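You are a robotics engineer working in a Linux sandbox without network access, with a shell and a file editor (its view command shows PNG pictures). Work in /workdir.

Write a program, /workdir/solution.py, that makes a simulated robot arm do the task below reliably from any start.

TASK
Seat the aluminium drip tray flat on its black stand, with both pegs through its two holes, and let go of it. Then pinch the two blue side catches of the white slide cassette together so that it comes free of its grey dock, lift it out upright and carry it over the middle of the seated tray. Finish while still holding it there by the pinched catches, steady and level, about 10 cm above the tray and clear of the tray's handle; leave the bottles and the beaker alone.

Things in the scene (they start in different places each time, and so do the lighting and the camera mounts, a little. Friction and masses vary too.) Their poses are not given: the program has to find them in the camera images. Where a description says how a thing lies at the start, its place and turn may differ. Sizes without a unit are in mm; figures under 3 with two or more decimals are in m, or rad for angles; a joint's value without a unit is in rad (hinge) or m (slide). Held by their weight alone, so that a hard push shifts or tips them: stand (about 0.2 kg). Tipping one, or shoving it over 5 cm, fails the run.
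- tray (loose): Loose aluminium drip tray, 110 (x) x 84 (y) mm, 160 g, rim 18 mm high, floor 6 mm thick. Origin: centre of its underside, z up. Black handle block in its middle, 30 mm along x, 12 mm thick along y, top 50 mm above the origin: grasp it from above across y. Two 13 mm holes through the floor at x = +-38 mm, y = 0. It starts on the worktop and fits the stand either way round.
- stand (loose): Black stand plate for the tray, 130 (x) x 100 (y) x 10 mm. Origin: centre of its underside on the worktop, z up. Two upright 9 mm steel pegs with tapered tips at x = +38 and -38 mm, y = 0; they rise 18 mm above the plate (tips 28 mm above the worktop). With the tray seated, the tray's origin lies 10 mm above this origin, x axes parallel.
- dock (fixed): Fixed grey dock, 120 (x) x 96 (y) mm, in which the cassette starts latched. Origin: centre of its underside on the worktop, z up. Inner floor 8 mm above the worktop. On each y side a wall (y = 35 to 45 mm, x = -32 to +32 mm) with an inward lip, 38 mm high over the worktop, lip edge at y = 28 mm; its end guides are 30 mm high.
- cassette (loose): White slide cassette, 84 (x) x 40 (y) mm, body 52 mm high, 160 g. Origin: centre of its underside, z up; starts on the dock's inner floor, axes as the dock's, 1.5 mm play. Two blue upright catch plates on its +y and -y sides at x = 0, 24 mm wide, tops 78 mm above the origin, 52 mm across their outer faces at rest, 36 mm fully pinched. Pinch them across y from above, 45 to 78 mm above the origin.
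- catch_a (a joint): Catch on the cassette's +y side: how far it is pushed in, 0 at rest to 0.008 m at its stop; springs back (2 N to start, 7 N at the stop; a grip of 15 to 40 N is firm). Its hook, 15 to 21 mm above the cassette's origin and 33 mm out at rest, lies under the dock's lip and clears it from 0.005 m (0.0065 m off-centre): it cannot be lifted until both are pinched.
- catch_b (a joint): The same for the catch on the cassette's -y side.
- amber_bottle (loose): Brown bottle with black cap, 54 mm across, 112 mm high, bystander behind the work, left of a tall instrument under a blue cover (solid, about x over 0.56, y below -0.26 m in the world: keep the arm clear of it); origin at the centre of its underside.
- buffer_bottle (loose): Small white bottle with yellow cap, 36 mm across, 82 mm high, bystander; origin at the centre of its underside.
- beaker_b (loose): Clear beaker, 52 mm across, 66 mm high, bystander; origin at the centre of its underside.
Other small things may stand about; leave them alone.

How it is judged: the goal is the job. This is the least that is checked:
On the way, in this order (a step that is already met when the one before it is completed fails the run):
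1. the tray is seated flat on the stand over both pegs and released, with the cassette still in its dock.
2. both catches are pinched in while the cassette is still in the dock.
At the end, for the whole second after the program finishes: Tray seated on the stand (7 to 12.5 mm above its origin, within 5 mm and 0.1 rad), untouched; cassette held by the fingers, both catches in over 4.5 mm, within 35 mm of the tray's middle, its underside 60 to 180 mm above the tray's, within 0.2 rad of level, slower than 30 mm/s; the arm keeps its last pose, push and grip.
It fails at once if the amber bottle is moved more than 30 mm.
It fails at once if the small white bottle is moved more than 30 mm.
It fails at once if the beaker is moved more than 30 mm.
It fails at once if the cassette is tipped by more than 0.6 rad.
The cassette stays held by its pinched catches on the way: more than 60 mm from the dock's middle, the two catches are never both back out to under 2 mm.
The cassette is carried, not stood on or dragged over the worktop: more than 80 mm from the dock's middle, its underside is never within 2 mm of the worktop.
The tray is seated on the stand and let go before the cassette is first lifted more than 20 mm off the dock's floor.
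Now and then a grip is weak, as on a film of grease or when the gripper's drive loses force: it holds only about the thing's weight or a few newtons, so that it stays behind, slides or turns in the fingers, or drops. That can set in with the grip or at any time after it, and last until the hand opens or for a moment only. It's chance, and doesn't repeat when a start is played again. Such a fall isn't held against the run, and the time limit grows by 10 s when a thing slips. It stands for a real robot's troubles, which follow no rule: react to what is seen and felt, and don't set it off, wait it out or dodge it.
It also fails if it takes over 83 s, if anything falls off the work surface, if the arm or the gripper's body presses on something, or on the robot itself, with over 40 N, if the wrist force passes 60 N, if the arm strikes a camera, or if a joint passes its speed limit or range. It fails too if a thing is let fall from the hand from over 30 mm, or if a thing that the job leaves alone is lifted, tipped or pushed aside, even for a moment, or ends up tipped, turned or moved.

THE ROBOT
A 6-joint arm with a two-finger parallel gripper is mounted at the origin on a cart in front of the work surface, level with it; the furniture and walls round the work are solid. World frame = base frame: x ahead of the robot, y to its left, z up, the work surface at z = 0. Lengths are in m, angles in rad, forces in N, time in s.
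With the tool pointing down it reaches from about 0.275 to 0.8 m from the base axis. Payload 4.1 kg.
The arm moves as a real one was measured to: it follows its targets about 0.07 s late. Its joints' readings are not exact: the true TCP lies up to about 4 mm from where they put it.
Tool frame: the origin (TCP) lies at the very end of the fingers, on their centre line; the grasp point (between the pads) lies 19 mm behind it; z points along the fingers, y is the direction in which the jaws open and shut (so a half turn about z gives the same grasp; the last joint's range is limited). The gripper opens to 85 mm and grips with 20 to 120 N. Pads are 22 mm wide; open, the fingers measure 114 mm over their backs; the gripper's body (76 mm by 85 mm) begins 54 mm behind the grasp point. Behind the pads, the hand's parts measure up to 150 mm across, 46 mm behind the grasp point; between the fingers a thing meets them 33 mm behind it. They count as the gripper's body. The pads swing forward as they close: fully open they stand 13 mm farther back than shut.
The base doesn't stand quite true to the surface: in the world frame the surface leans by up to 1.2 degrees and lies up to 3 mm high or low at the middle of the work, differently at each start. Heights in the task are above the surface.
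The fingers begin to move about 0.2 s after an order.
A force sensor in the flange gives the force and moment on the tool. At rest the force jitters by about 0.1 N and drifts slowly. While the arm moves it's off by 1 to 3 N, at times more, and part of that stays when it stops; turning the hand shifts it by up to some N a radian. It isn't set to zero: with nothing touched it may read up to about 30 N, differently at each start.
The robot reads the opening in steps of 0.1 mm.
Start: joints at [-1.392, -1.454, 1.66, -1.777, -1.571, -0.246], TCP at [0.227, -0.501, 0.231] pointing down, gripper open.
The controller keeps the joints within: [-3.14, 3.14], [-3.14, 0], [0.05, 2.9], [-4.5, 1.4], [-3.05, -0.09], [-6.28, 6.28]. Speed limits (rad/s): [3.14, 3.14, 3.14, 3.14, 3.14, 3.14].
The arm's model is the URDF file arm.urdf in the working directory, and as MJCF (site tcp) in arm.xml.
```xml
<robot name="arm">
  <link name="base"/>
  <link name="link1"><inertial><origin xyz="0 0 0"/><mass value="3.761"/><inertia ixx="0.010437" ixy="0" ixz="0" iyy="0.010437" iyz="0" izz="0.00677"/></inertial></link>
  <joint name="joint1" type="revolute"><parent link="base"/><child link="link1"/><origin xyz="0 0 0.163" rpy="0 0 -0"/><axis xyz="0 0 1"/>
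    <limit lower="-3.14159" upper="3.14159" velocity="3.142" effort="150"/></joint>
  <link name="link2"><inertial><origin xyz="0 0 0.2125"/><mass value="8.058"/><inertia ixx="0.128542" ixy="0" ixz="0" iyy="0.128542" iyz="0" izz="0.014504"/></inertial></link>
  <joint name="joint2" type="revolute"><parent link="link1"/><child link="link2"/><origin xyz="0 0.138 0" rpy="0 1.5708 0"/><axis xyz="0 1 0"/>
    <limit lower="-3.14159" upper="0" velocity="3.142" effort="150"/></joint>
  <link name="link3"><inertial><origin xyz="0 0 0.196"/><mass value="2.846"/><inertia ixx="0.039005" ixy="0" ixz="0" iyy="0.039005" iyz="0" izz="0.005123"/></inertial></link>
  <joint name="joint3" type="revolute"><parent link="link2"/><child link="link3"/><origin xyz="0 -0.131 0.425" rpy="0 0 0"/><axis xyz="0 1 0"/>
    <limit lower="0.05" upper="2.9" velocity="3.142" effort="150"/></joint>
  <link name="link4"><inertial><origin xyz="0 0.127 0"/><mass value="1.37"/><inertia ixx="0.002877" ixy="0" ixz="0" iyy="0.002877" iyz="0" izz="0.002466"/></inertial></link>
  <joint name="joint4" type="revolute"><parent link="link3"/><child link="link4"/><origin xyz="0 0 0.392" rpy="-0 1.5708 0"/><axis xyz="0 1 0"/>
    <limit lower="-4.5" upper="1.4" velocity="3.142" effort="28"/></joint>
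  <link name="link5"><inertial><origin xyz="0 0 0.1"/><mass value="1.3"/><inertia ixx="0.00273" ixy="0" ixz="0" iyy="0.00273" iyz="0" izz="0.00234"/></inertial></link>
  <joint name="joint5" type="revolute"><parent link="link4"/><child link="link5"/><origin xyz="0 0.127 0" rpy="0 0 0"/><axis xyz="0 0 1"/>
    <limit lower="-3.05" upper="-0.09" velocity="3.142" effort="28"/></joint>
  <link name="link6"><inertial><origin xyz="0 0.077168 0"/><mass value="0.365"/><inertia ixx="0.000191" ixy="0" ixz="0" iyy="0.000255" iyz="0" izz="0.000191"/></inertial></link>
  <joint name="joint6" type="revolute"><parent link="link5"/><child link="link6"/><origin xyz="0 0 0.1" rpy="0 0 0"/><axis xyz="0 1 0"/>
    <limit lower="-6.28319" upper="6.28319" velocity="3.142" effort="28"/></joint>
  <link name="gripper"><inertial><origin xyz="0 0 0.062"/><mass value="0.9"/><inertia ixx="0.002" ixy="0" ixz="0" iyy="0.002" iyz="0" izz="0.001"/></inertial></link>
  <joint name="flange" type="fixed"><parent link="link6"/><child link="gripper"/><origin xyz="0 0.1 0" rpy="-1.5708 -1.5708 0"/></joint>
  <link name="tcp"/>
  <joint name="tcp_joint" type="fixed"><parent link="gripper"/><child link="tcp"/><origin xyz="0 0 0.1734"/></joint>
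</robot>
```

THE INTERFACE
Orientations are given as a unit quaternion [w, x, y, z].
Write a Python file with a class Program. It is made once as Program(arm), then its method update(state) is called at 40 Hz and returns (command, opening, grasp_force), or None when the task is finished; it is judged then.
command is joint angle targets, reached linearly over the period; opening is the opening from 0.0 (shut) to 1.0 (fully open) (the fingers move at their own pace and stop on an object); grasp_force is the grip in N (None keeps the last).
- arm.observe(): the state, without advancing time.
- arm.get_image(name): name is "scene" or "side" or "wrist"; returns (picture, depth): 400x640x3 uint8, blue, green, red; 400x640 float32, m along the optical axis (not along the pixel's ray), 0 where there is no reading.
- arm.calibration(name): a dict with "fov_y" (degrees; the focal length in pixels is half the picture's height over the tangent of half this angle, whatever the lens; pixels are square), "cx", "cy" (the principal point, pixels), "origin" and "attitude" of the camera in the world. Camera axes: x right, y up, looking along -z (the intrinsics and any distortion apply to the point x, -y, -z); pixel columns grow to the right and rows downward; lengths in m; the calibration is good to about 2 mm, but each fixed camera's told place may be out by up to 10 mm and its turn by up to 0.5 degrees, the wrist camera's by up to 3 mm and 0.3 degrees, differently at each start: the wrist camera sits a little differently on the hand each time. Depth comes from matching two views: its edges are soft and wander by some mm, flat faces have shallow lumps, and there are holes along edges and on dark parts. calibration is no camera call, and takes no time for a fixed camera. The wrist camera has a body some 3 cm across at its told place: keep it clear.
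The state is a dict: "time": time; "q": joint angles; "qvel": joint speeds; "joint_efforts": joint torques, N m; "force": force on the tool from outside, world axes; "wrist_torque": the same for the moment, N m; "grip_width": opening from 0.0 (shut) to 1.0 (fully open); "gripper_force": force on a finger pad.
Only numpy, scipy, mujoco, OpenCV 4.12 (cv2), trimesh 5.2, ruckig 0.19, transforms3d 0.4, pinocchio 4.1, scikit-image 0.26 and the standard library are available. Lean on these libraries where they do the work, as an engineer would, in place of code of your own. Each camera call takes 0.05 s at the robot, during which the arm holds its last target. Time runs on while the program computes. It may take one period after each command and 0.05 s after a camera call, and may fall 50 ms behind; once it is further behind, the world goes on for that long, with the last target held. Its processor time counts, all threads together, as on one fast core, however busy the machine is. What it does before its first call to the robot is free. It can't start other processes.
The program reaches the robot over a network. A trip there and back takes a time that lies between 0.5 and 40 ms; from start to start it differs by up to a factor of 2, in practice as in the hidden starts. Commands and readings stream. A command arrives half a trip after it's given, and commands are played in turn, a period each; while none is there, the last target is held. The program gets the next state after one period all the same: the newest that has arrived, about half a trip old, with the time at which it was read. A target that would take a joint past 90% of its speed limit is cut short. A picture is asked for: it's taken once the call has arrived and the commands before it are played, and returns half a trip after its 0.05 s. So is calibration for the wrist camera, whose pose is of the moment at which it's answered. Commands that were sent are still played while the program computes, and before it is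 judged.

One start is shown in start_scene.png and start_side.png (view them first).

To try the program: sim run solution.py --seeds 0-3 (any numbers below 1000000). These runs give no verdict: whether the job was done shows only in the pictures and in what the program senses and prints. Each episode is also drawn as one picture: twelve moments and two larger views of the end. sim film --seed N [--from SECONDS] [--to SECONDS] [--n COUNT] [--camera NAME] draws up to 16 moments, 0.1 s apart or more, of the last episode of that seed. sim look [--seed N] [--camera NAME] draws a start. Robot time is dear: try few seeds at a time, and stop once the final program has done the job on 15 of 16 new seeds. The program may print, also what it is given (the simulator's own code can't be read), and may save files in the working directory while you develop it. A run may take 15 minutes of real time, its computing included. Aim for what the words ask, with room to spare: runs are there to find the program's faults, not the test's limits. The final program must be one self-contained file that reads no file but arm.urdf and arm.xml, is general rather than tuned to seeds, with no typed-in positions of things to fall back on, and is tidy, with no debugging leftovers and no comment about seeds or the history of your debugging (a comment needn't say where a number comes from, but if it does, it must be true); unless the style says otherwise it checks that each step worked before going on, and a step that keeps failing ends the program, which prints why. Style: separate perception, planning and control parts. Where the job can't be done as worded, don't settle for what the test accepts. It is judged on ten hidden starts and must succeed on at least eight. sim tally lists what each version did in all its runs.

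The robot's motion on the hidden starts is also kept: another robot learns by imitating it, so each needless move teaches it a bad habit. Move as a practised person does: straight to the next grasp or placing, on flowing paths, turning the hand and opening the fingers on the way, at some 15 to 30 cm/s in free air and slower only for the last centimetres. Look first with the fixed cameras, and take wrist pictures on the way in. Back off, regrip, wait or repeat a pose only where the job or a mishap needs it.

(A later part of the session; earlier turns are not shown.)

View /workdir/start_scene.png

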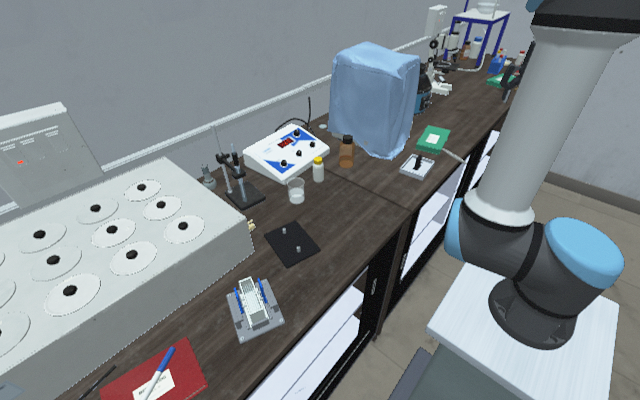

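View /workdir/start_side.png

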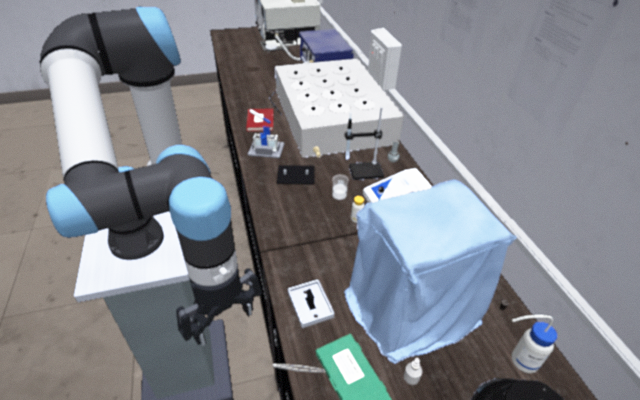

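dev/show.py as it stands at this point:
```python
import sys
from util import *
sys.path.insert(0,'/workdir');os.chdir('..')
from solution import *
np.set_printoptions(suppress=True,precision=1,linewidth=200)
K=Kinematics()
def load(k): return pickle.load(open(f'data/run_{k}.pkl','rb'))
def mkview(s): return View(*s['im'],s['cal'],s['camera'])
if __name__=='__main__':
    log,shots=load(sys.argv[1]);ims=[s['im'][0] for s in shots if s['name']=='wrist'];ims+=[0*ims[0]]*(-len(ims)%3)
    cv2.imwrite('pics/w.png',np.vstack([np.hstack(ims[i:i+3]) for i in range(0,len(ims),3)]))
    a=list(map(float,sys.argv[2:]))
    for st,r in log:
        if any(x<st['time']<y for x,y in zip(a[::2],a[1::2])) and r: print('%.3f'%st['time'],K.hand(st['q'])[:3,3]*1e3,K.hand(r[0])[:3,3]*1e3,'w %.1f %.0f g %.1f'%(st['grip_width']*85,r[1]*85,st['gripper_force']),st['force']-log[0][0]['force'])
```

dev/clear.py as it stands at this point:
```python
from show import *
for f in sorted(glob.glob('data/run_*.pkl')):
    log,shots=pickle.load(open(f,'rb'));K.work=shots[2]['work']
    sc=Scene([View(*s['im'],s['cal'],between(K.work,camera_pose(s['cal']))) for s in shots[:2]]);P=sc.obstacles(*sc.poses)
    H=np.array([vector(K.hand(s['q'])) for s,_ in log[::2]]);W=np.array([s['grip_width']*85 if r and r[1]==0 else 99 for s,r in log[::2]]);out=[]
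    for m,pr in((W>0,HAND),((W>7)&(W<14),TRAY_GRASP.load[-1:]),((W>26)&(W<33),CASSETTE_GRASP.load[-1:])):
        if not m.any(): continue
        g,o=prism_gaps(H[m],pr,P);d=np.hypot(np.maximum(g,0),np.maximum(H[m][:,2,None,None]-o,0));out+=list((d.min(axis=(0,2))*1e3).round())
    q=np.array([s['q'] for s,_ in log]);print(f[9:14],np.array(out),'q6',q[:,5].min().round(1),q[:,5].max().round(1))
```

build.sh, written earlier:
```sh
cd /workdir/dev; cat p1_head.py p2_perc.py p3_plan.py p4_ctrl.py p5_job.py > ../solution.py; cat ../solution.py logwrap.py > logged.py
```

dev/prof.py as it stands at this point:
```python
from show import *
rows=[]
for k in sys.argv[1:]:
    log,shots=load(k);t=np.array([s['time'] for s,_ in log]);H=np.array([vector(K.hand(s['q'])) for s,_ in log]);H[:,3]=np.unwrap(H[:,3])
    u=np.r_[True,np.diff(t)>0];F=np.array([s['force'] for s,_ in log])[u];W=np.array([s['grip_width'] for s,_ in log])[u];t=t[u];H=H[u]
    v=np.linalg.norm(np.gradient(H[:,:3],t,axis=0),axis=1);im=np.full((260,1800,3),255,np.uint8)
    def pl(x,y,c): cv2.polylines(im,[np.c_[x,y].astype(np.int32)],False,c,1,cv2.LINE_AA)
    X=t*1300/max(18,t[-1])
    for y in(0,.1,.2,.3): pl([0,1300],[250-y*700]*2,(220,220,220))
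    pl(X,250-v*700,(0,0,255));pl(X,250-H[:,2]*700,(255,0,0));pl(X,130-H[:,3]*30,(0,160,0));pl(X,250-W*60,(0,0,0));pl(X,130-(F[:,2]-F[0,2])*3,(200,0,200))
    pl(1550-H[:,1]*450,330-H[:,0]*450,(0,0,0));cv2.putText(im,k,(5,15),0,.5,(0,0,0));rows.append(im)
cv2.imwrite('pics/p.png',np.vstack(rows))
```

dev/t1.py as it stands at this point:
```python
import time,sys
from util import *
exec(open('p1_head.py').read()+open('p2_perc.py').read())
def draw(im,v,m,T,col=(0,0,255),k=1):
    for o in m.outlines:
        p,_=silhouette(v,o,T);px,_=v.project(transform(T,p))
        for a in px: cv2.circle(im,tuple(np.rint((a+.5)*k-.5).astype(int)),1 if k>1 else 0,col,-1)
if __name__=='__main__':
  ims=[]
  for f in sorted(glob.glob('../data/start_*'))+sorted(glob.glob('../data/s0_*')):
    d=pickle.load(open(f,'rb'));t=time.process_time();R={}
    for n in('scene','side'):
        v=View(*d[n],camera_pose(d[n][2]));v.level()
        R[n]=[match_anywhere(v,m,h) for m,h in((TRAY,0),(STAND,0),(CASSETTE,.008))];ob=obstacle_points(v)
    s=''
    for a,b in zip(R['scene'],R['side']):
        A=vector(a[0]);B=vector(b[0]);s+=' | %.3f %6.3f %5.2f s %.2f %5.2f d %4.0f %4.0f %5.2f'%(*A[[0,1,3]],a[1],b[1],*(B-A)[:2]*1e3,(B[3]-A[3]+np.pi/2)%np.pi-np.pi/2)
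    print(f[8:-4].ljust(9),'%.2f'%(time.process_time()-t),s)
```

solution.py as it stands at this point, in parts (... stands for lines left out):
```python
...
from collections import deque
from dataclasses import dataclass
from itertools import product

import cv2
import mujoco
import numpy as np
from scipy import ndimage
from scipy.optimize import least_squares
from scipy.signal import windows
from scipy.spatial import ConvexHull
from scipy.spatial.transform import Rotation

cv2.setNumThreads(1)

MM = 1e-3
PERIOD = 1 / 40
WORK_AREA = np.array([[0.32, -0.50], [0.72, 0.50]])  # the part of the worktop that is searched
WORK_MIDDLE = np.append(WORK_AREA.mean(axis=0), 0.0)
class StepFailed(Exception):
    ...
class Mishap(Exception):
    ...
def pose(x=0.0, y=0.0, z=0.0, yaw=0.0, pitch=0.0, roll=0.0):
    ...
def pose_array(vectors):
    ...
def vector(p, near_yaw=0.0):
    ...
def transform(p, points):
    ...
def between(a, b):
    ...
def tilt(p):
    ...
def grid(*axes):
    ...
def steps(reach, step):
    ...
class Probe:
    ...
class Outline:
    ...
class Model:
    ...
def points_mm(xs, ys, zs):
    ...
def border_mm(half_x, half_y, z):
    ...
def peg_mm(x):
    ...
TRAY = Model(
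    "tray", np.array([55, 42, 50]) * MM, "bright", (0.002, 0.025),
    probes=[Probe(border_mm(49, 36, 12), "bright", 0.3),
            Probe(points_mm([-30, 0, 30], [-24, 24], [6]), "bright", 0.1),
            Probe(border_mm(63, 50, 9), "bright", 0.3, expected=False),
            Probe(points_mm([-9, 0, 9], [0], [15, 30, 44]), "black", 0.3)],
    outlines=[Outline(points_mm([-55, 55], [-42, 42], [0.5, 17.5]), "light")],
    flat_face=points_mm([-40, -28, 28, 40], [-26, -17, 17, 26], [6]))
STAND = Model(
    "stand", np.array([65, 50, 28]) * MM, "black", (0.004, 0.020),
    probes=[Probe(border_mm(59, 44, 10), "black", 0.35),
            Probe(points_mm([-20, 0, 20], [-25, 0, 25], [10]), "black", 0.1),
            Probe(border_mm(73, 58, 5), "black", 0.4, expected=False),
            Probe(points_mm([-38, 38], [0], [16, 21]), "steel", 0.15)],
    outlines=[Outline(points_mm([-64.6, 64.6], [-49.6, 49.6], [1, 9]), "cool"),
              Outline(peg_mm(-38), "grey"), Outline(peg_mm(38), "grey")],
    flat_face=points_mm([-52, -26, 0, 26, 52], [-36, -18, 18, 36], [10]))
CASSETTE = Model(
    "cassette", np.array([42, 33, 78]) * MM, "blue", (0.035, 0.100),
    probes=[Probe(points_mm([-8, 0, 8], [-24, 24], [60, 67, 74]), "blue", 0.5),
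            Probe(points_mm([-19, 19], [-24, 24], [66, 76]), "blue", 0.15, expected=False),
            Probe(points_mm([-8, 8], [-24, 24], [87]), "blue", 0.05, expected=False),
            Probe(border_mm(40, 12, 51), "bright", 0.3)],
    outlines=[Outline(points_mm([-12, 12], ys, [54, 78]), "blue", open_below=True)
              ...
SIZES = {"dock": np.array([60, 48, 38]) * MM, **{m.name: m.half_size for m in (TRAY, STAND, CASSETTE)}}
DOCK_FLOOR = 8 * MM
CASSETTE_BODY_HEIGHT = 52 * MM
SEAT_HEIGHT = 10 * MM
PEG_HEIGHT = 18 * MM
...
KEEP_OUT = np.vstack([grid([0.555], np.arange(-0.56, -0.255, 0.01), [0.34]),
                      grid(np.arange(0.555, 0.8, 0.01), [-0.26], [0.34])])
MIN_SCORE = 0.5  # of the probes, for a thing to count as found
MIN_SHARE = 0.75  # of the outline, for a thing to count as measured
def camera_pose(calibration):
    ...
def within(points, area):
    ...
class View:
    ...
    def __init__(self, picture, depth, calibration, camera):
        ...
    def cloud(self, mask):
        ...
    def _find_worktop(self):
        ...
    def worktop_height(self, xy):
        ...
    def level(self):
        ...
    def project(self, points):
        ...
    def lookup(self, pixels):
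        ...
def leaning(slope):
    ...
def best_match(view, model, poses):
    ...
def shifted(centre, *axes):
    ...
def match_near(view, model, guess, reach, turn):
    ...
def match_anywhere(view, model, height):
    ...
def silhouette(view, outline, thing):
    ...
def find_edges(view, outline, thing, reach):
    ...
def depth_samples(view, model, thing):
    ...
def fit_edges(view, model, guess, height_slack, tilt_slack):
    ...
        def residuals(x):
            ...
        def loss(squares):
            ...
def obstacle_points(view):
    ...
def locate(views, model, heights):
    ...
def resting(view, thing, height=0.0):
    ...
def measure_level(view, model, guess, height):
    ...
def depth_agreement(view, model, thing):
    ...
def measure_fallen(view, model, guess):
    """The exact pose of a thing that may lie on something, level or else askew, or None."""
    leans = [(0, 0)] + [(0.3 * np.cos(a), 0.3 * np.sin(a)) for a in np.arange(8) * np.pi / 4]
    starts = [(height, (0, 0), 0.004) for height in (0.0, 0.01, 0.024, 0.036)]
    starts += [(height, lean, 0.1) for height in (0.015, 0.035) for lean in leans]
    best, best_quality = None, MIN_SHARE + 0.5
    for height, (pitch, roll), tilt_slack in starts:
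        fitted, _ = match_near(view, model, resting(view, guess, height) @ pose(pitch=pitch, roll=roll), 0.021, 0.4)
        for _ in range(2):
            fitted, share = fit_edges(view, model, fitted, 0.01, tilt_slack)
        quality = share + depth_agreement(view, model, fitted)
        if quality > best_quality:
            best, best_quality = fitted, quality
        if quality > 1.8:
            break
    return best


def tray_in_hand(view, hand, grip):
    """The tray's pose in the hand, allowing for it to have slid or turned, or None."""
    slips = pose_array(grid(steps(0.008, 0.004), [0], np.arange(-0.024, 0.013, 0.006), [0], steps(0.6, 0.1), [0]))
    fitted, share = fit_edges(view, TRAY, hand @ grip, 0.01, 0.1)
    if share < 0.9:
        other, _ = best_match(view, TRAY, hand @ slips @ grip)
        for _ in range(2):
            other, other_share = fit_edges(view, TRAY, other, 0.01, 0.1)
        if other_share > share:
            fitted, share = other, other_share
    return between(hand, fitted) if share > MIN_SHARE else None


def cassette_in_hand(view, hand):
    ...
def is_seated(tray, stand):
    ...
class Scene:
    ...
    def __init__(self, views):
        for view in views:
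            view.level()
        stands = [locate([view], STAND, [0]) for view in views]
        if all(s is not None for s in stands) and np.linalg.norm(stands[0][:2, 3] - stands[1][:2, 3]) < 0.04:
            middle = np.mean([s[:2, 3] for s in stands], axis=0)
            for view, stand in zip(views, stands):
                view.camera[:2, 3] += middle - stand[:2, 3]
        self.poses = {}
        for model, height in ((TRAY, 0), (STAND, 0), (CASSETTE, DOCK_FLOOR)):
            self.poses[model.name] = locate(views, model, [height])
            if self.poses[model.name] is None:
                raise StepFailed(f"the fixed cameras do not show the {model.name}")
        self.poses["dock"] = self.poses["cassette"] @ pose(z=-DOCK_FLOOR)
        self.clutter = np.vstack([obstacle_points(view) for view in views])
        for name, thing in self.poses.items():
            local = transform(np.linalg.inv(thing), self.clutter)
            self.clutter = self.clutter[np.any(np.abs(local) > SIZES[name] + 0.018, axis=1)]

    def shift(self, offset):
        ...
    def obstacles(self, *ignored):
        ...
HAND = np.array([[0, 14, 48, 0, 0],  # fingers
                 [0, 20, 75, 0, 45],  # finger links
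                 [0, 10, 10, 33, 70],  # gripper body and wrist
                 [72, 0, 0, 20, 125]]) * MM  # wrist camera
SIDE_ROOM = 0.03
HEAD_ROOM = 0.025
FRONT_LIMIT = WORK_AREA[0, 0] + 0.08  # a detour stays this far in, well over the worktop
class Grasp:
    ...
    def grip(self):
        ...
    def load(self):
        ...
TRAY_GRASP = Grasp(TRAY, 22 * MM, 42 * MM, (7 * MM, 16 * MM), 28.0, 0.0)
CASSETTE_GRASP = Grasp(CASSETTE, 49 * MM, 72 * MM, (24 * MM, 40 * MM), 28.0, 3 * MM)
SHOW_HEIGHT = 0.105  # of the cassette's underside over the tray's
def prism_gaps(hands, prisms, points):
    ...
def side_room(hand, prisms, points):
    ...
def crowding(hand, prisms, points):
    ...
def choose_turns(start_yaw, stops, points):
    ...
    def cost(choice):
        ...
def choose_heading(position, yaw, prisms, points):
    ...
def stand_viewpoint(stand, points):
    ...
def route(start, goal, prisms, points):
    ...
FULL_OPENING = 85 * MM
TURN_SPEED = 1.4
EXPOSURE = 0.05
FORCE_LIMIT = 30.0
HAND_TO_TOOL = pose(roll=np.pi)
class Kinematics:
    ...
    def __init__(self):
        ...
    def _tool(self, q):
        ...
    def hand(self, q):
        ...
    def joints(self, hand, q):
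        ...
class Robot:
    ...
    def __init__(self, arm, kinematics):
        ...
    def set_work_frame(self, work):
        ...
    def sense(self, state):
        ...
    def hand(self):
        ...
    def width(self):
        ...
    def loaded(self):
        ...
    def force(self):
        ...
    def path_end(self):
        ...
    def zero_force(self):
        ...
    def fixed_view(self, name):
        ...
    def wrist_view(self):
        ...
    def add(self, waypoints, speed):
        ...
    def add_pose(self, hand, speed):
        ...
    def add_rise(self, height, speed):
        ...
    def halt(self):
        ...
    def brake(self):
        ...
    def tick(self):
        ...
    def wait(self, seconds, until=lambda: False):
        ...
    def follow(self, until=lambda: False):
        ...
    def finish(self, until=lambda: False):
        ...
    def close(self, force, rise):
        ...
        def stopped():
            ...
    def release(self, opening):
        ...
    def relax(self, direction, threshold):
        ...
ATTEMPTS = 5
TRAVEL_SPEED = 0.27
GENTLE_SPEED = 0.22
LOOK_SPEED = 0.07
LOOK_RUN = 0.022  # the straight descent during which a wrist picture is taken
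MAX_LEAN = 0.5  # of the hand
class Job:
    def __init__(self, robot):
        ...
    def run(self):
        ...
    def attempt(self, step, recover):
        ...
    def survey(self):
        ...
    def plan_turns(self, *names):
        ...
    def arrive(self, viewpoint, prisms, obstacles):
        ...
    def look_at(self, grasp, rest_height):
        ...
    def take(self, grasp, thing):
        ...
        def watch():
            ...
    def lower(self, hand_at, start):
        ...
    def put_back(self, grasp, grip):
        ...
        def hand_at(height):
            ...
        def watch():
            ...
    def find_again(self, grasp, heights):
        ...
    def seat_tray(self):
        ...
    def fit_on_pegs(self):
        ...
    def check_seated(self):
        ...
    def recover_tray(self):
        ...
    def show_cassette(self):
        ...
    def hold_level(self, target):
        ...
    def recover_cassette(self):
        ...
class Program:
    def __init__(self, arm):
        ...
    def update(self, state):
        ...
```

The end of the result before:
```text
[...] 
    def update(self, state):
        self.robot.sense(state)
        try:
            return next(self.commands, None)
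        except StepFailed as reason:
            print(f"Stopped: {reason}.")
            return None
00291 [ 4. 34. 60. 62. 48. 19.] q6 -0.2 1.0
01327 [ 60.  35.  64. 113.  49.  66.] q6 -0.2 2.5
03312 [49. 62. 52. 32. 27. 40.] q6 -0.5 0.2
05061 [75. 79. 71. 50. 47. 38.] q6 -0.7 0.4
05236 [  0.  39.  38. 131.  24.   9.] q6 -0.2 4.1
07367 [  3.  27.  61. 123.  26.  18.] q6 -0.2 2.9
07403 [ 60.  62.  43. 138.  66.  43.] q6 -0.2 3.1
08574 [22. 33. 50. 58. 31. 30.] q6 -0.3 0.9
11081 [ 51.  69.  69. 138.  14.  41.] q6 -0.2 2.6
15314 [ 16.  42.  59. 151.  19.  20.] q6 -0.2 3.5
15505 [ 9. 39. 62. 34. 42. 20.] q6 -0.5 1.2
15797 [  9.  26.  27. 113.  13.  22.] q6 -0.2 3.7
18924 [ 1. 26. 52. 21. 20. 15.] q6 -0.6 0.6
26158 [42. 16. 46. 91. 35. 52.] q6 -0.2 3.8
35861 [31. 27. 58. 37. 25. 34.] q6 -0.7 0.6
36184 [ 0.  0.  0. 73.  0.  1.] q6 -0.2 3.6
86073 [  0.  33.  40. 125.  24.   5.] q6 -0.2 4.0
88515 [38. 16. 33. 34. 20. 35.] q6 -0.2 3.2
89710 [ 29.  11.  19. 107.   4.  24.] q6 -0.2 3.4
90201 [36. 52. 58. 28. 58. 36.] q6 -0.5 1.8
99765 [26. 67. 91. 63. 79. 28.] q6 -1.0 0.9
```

```bash
cd /workdir/dev; cat > clear2.py <<'E'
from show import *
ims=[]
for k in sys.argv[1:]:
    log,shots=load(k);K.work=shots[2]['work']
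    sc=Scene([View(*s['im'],s['cal'],between(K.work,camera_pose(s['cal']))) for s in shots[:2]]);P=sc.obstacles(*sc.poses)
    im=np.zeros((400,900,3),np.uint8);px=lambda p:(int(450-p[1]*900),int(400-(p[0]-.3)*900))
    for p in P: cv2.circle(im,px(p),3,cv2.applyColorMap(np.uint8([[min(p[2]/.15*255,255)]]),cv2.COLORMAP_TURBO)[0,0].tolist(),-1)
    for n,T in sc.poses.items(): cv2.polylines(im,[np.array([px(p) for p in transform(T,np.array([[1,1,0],[1,-1,0],[-1,-1,0],[-1,1,0]])*SIZES[n])])],True,(255,255,255));cv2.putText(im,n[0],px(T[:3,3]),0,.5,(255,255,255))
    cv2.polylines(im,[np.array([px(K.hand(s['q'])[:3,3]) for s,_ in log])],False,(0,255,255));cv2.putText(im,k,(5,390),0,.6,(255,255,255));ims.append(im)
cv2.imwrite('pics/p.png',np.vstack([np.hstack(ims[i:i+2]) for i in range(0,len(ims),2)]))
E
python clear2.py 05236 07367 89710 86073 18924 11081
```

View /workdir/pics/p.png

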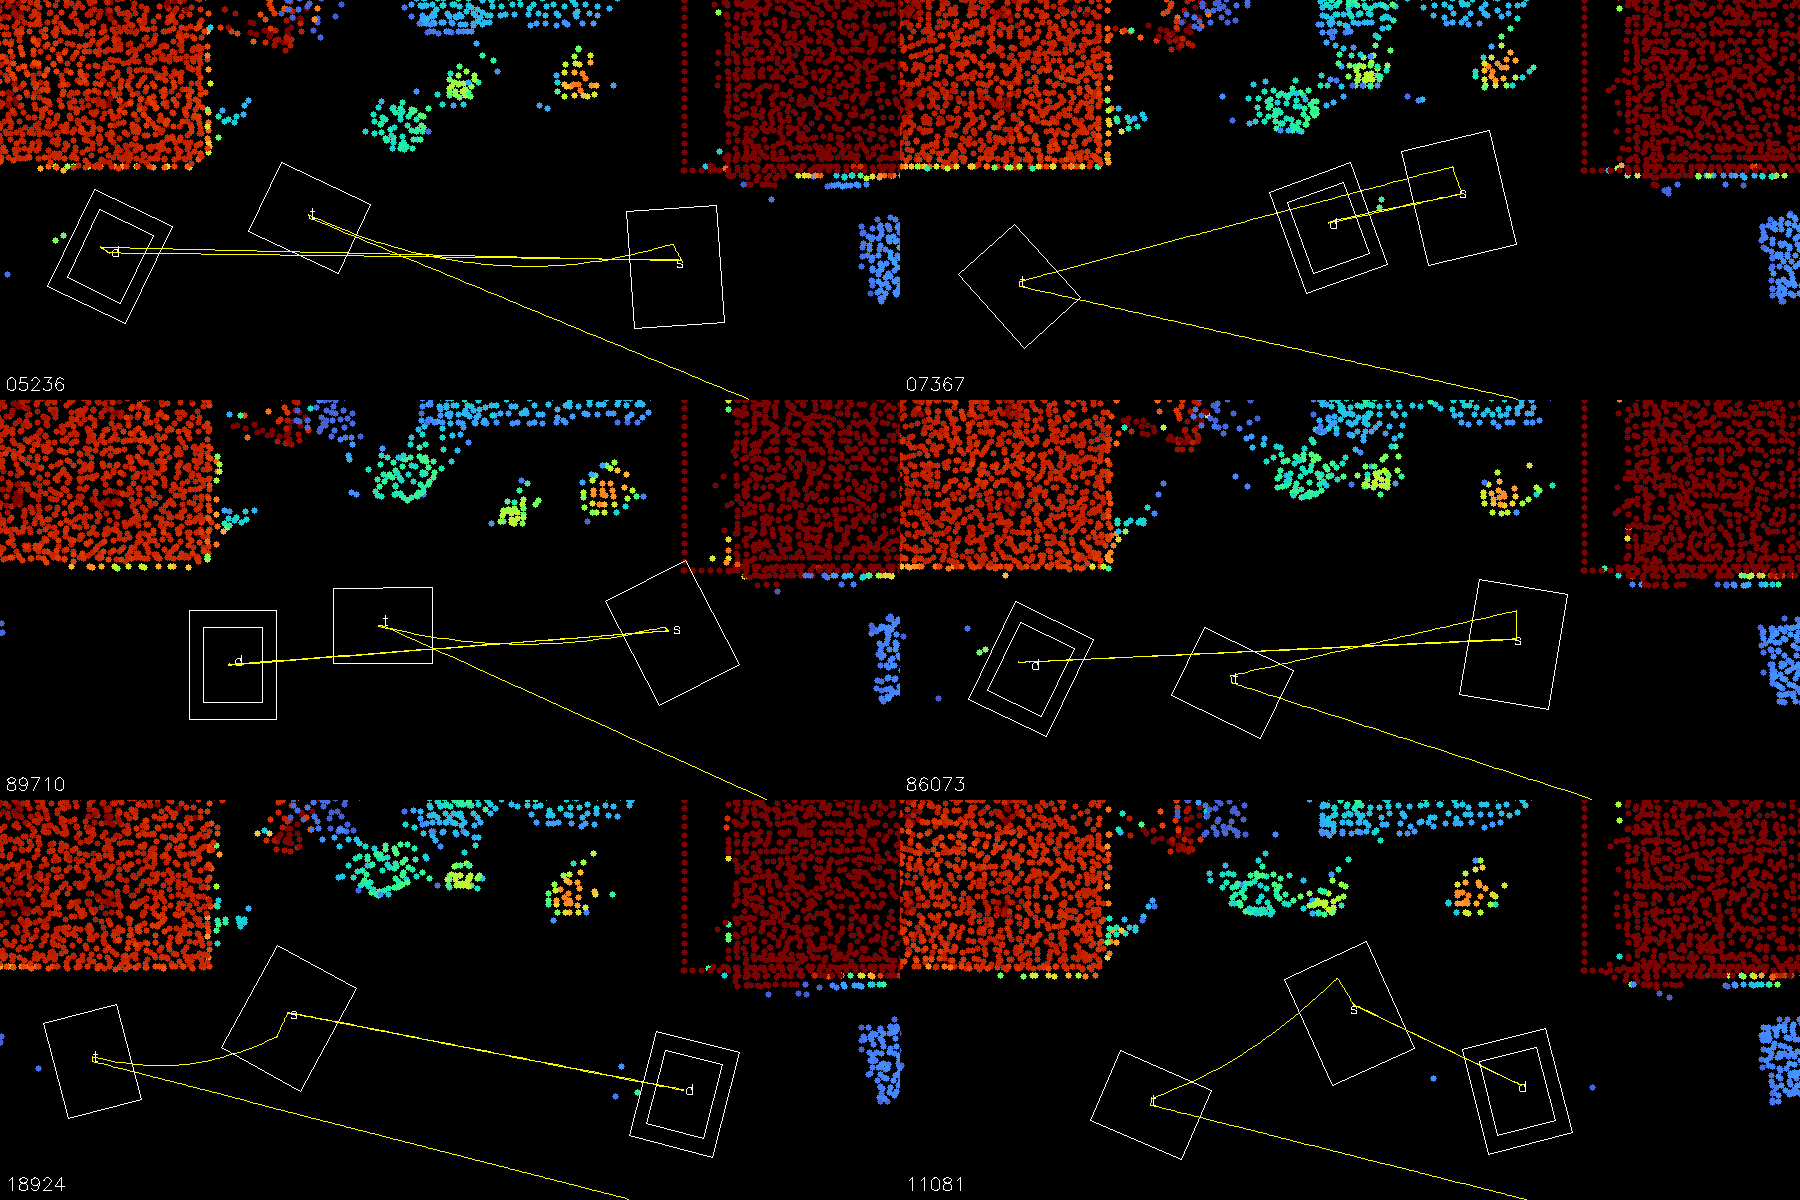

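```bash
cd /workdir/dev; python - <<'E'
s=open('p1_head.py').read()
s=s.replace('import ConvexHull','import ConvexHull, KDTree')
open('p1_head.py','w').write(s)
s=open('p2_perc.py').read()
s=s.replace('''        self.clutter = np.vstack([obstacle_points(view) for view in views])
        for name, thing in self.poses.items():
            local = transform(np.linalg.inv(thing), self.clutter)
            self.clutter = self.clutter[np.any(np.abs(local) > SIZES[name] + 0.018, axis=1)]
''','''        points = np.vstack([obstacle_points(view) for view in views])
        for name, thing in self.poses.items():
            local = transform(np.linalg.inv(thing), points)
            points = points[np.any(np.abs(local) > SIZES[name] + 0.018, axis=1)]
        neighbours = KDTree(points[:, :2]).query_ball_point(points[:, :2], 0.02, return_length=True)
        self.clutter = points[neighbours > 4]  # lone points are smeared depth edges
''')
s=s.replace('''        fitted, _ = match_near(view, model, resting(view, guess, height) @ pose(pitch=pitch, roll=roll), 0.021, 0.4)
''','''        start = resting(view, guess, height) @ pose(pitch=pitch, roll=roll)
        fitted, _ = match_near(view, model, start, 0.021, 0.4)
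''')
s=s.replace('''    slips = pose_array(grid(steps(0.008, 0.004), [0], np.arange(-0.024, 0.013, 0.006), [0], steps(0.6, 0.1), [0]))
''','').replace('''        other, _ = best_match(view, TRAY, hand @ slips @ grip)
''','''        slips = shifted(hand, steps(0.008, 0.004), [0], steps(0.018, 0.006) - 0.006, [0], steps(0.6, 0.1))
        other, _ = best_match(view, TRAY, slips @ grip)
''')
open('p2_perc.py','w').write(s)
E
sh build.sh; python clear.py | cut -c1-45
mk(){ sh build.sh; (cat logged.py; echo; echo "FAULTS=$1"; cat faultwrap.py) > fault.py; }
mk "{'08574':(1,0.0,.5),'15505':(2,0.2,.4),'88515':(2,.9,99,48),'35861':(2,0.0,99,46)}"; cd ..; sim run dev/fault.py --seeds 0,5,6,7 | grep -v drawn; python -m pyflakes solution.py 2>&1 | head
```

```text
00291 [38. 34. 69. 62. 53. 36.] q6 -0.2 1.0
01327 [ 60.  35.  64. 136.  54.  66.] q6 -0.2
03312 [67. 62. 52. 32. 27. 43.] q6 -0.5 0.2
05061 [76. 79. 71. 50. 47. 48.] q6 -0.7 0.4
05236 [ 53.  40.  38. 133.  24.  37.] q6 -0.2
07367 [ 66.  53.  61. 123.  26.  63.] q6 -0.2
07403 [ 70.  62.  43. 138.  66.  43.] q6 -0.2
08574 [41. 33. 50. 58. 31. 38.] q6 -0.3 0.9
11081 [ 59.  69.  69. 178.  14.  75.] q6 -0.2
15314 [ 63.  42.  59. 151.  19.  61.] q6 -0.2
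15505 [67. 40. 62. 34. 42. 58.] q6 -0.5 1.2
15797 [ 36.  26.  27. 113.  13.  28.] q6 -0.2
18924 [53. 26. 52. 21. 32. 48.] q6 -0.6 0.6
26158 [42. 16. 46. 91. 35. 52.] q6 -0.2 3.8
35861 [31. 27. 58. 37. 25. 34.] q6 -0.7 0.6
36184 [ 0.  0.  0. 73.  0.  1.] q6 -0.2 3.6
86073 [ 46.  37.  40. 125.  24.  44.] q6 -0.2
88515 [40. 16. 33. 34. 20. 35.] q6 -0.2 3.2
89710 [ 29.  11.  19. 107.   4.  24.] q6 -0.2
90201 [61. 52. 58. 28. 58. 50.] q6 -0.5 1.8
99765 [103.  85.  91.  63.  79.  87.] q6 -1.0
seed 0: ran (18.8 s, 0.47 s of it while the program computed)
  peaks (forces smoothed over 0.04 s; joint_speed as a share of its limit): {'wrist_N': 20.69, 'joint_speed': 0.61}
  printed:
    key 08574
    fault (1, 0.0, 0.5)
    At 6.0 s: the tray is not held firmly (fingers at 5 mm).
      measured [ 461.  251.    5. -658.    1.    2.] guess [ 460.  248.    6. -658.    0.    0.]
    grip [  0.1   0.  -22.5   3.    2.5  17.2] gap 0.1
    seated [ 0.   0.1  9.9 -2.3  2.1 10.6] 1.0
    cassette grip [  1.6   0.  -53.2   0.  -11.2   0. ] 0.030676639344262298
    Done: the tray is seated and the cassette is held over it.
seed 5: ran (22.61 s, 0.48 s of it while the program computed)
  peaks (forces smoothed over 0.04 s; joint_speed as a share of its limit): {'wrist_N': 19.58, 'joint_speed': 0.25}
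  printed:
    key 15505
    fault (2, 0.2, 0.4)
    grip [ -0.7   0.  -21.3  -1.1  10.    9.9] gap 1.2
    seated [ 0.1  0.2 10.5 -1.3 -9.   2.6] 0.96
    At 13.8 s: the cassette is not held firmly (fingers at 22 mm).
      measured [ 443. -210.   22. -207.   -2.   -0.] guess [ 443. -209.   22. -202.   -0.   -0.]
    cassette grip [  0.8   0.  -53.3   0.   -6.    0. ] 0.030558196721311475
    Done: the tray is seated and the cassette is held over it.
seed 6: ran (25.04 s, 1.17 s of it while the program computed)
  peaks (forces smoothed over 0.04 s; joint_speed as a share of its limit): {'wrist_N': 21.9, 'joint_speed': 0.39}
  printed:
    key 35861
    fault (2, 0.0, 99, 46)
    grip [  0.4   0.  -22.8   3.   -5.4  12.3] gap 0.8
    seated [ 0.1  0.2 10.7 -0.5 15.   6.8] 1.0
    At 13.3 s: the cassette is not held firmly (fingers at 43 mm).
      measured [ 426. -262.   21. -139.    8.   46.] guess [ 427. -264.    9. -448.   -0.    0.]
    cassette grip [  0.8   0.  -55.1   0.   -2.    0. ] 0.03032131147540984
    The cassette has moved in the fingers; making up for it.
    cassette grip [  0.9   0.  -55.1   0.   -0.6   0. ] 0.03032131147540984
    Done: the tray is seated and the cassette is held over it.
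seed 7: ran (23.39 s, 0.5 s of it while the program computed)
  peaks (forces smoothed over 0.04 s; joint_speed as a share of its limit): {'wrist_N': 20.71, 'joint_speed': 0.34}
  printed:
    key 88515
    fault (2, 0.9, 99, 48)
    grip [  0.5   0.  -21.9   3.2   4.7   7.5] gap -0.0
    seated [-0.5  0.2  9.9 -0.5 13.4 -2.5] 1.0
    At 13.8 s: the cassette is not held firmly (fingers at 43 mm).
      measured [ 483. -218.   27. 2880.    0.   -0.] guess [ 483. -218.   28. 2882.   -0.   -0.]
    cassette grip [  0.2   0.  -53.5   0.    1.1   0. ] 0.03032131147540984
    Done: the tray is seated and the cassette is held over it.
4 run
```

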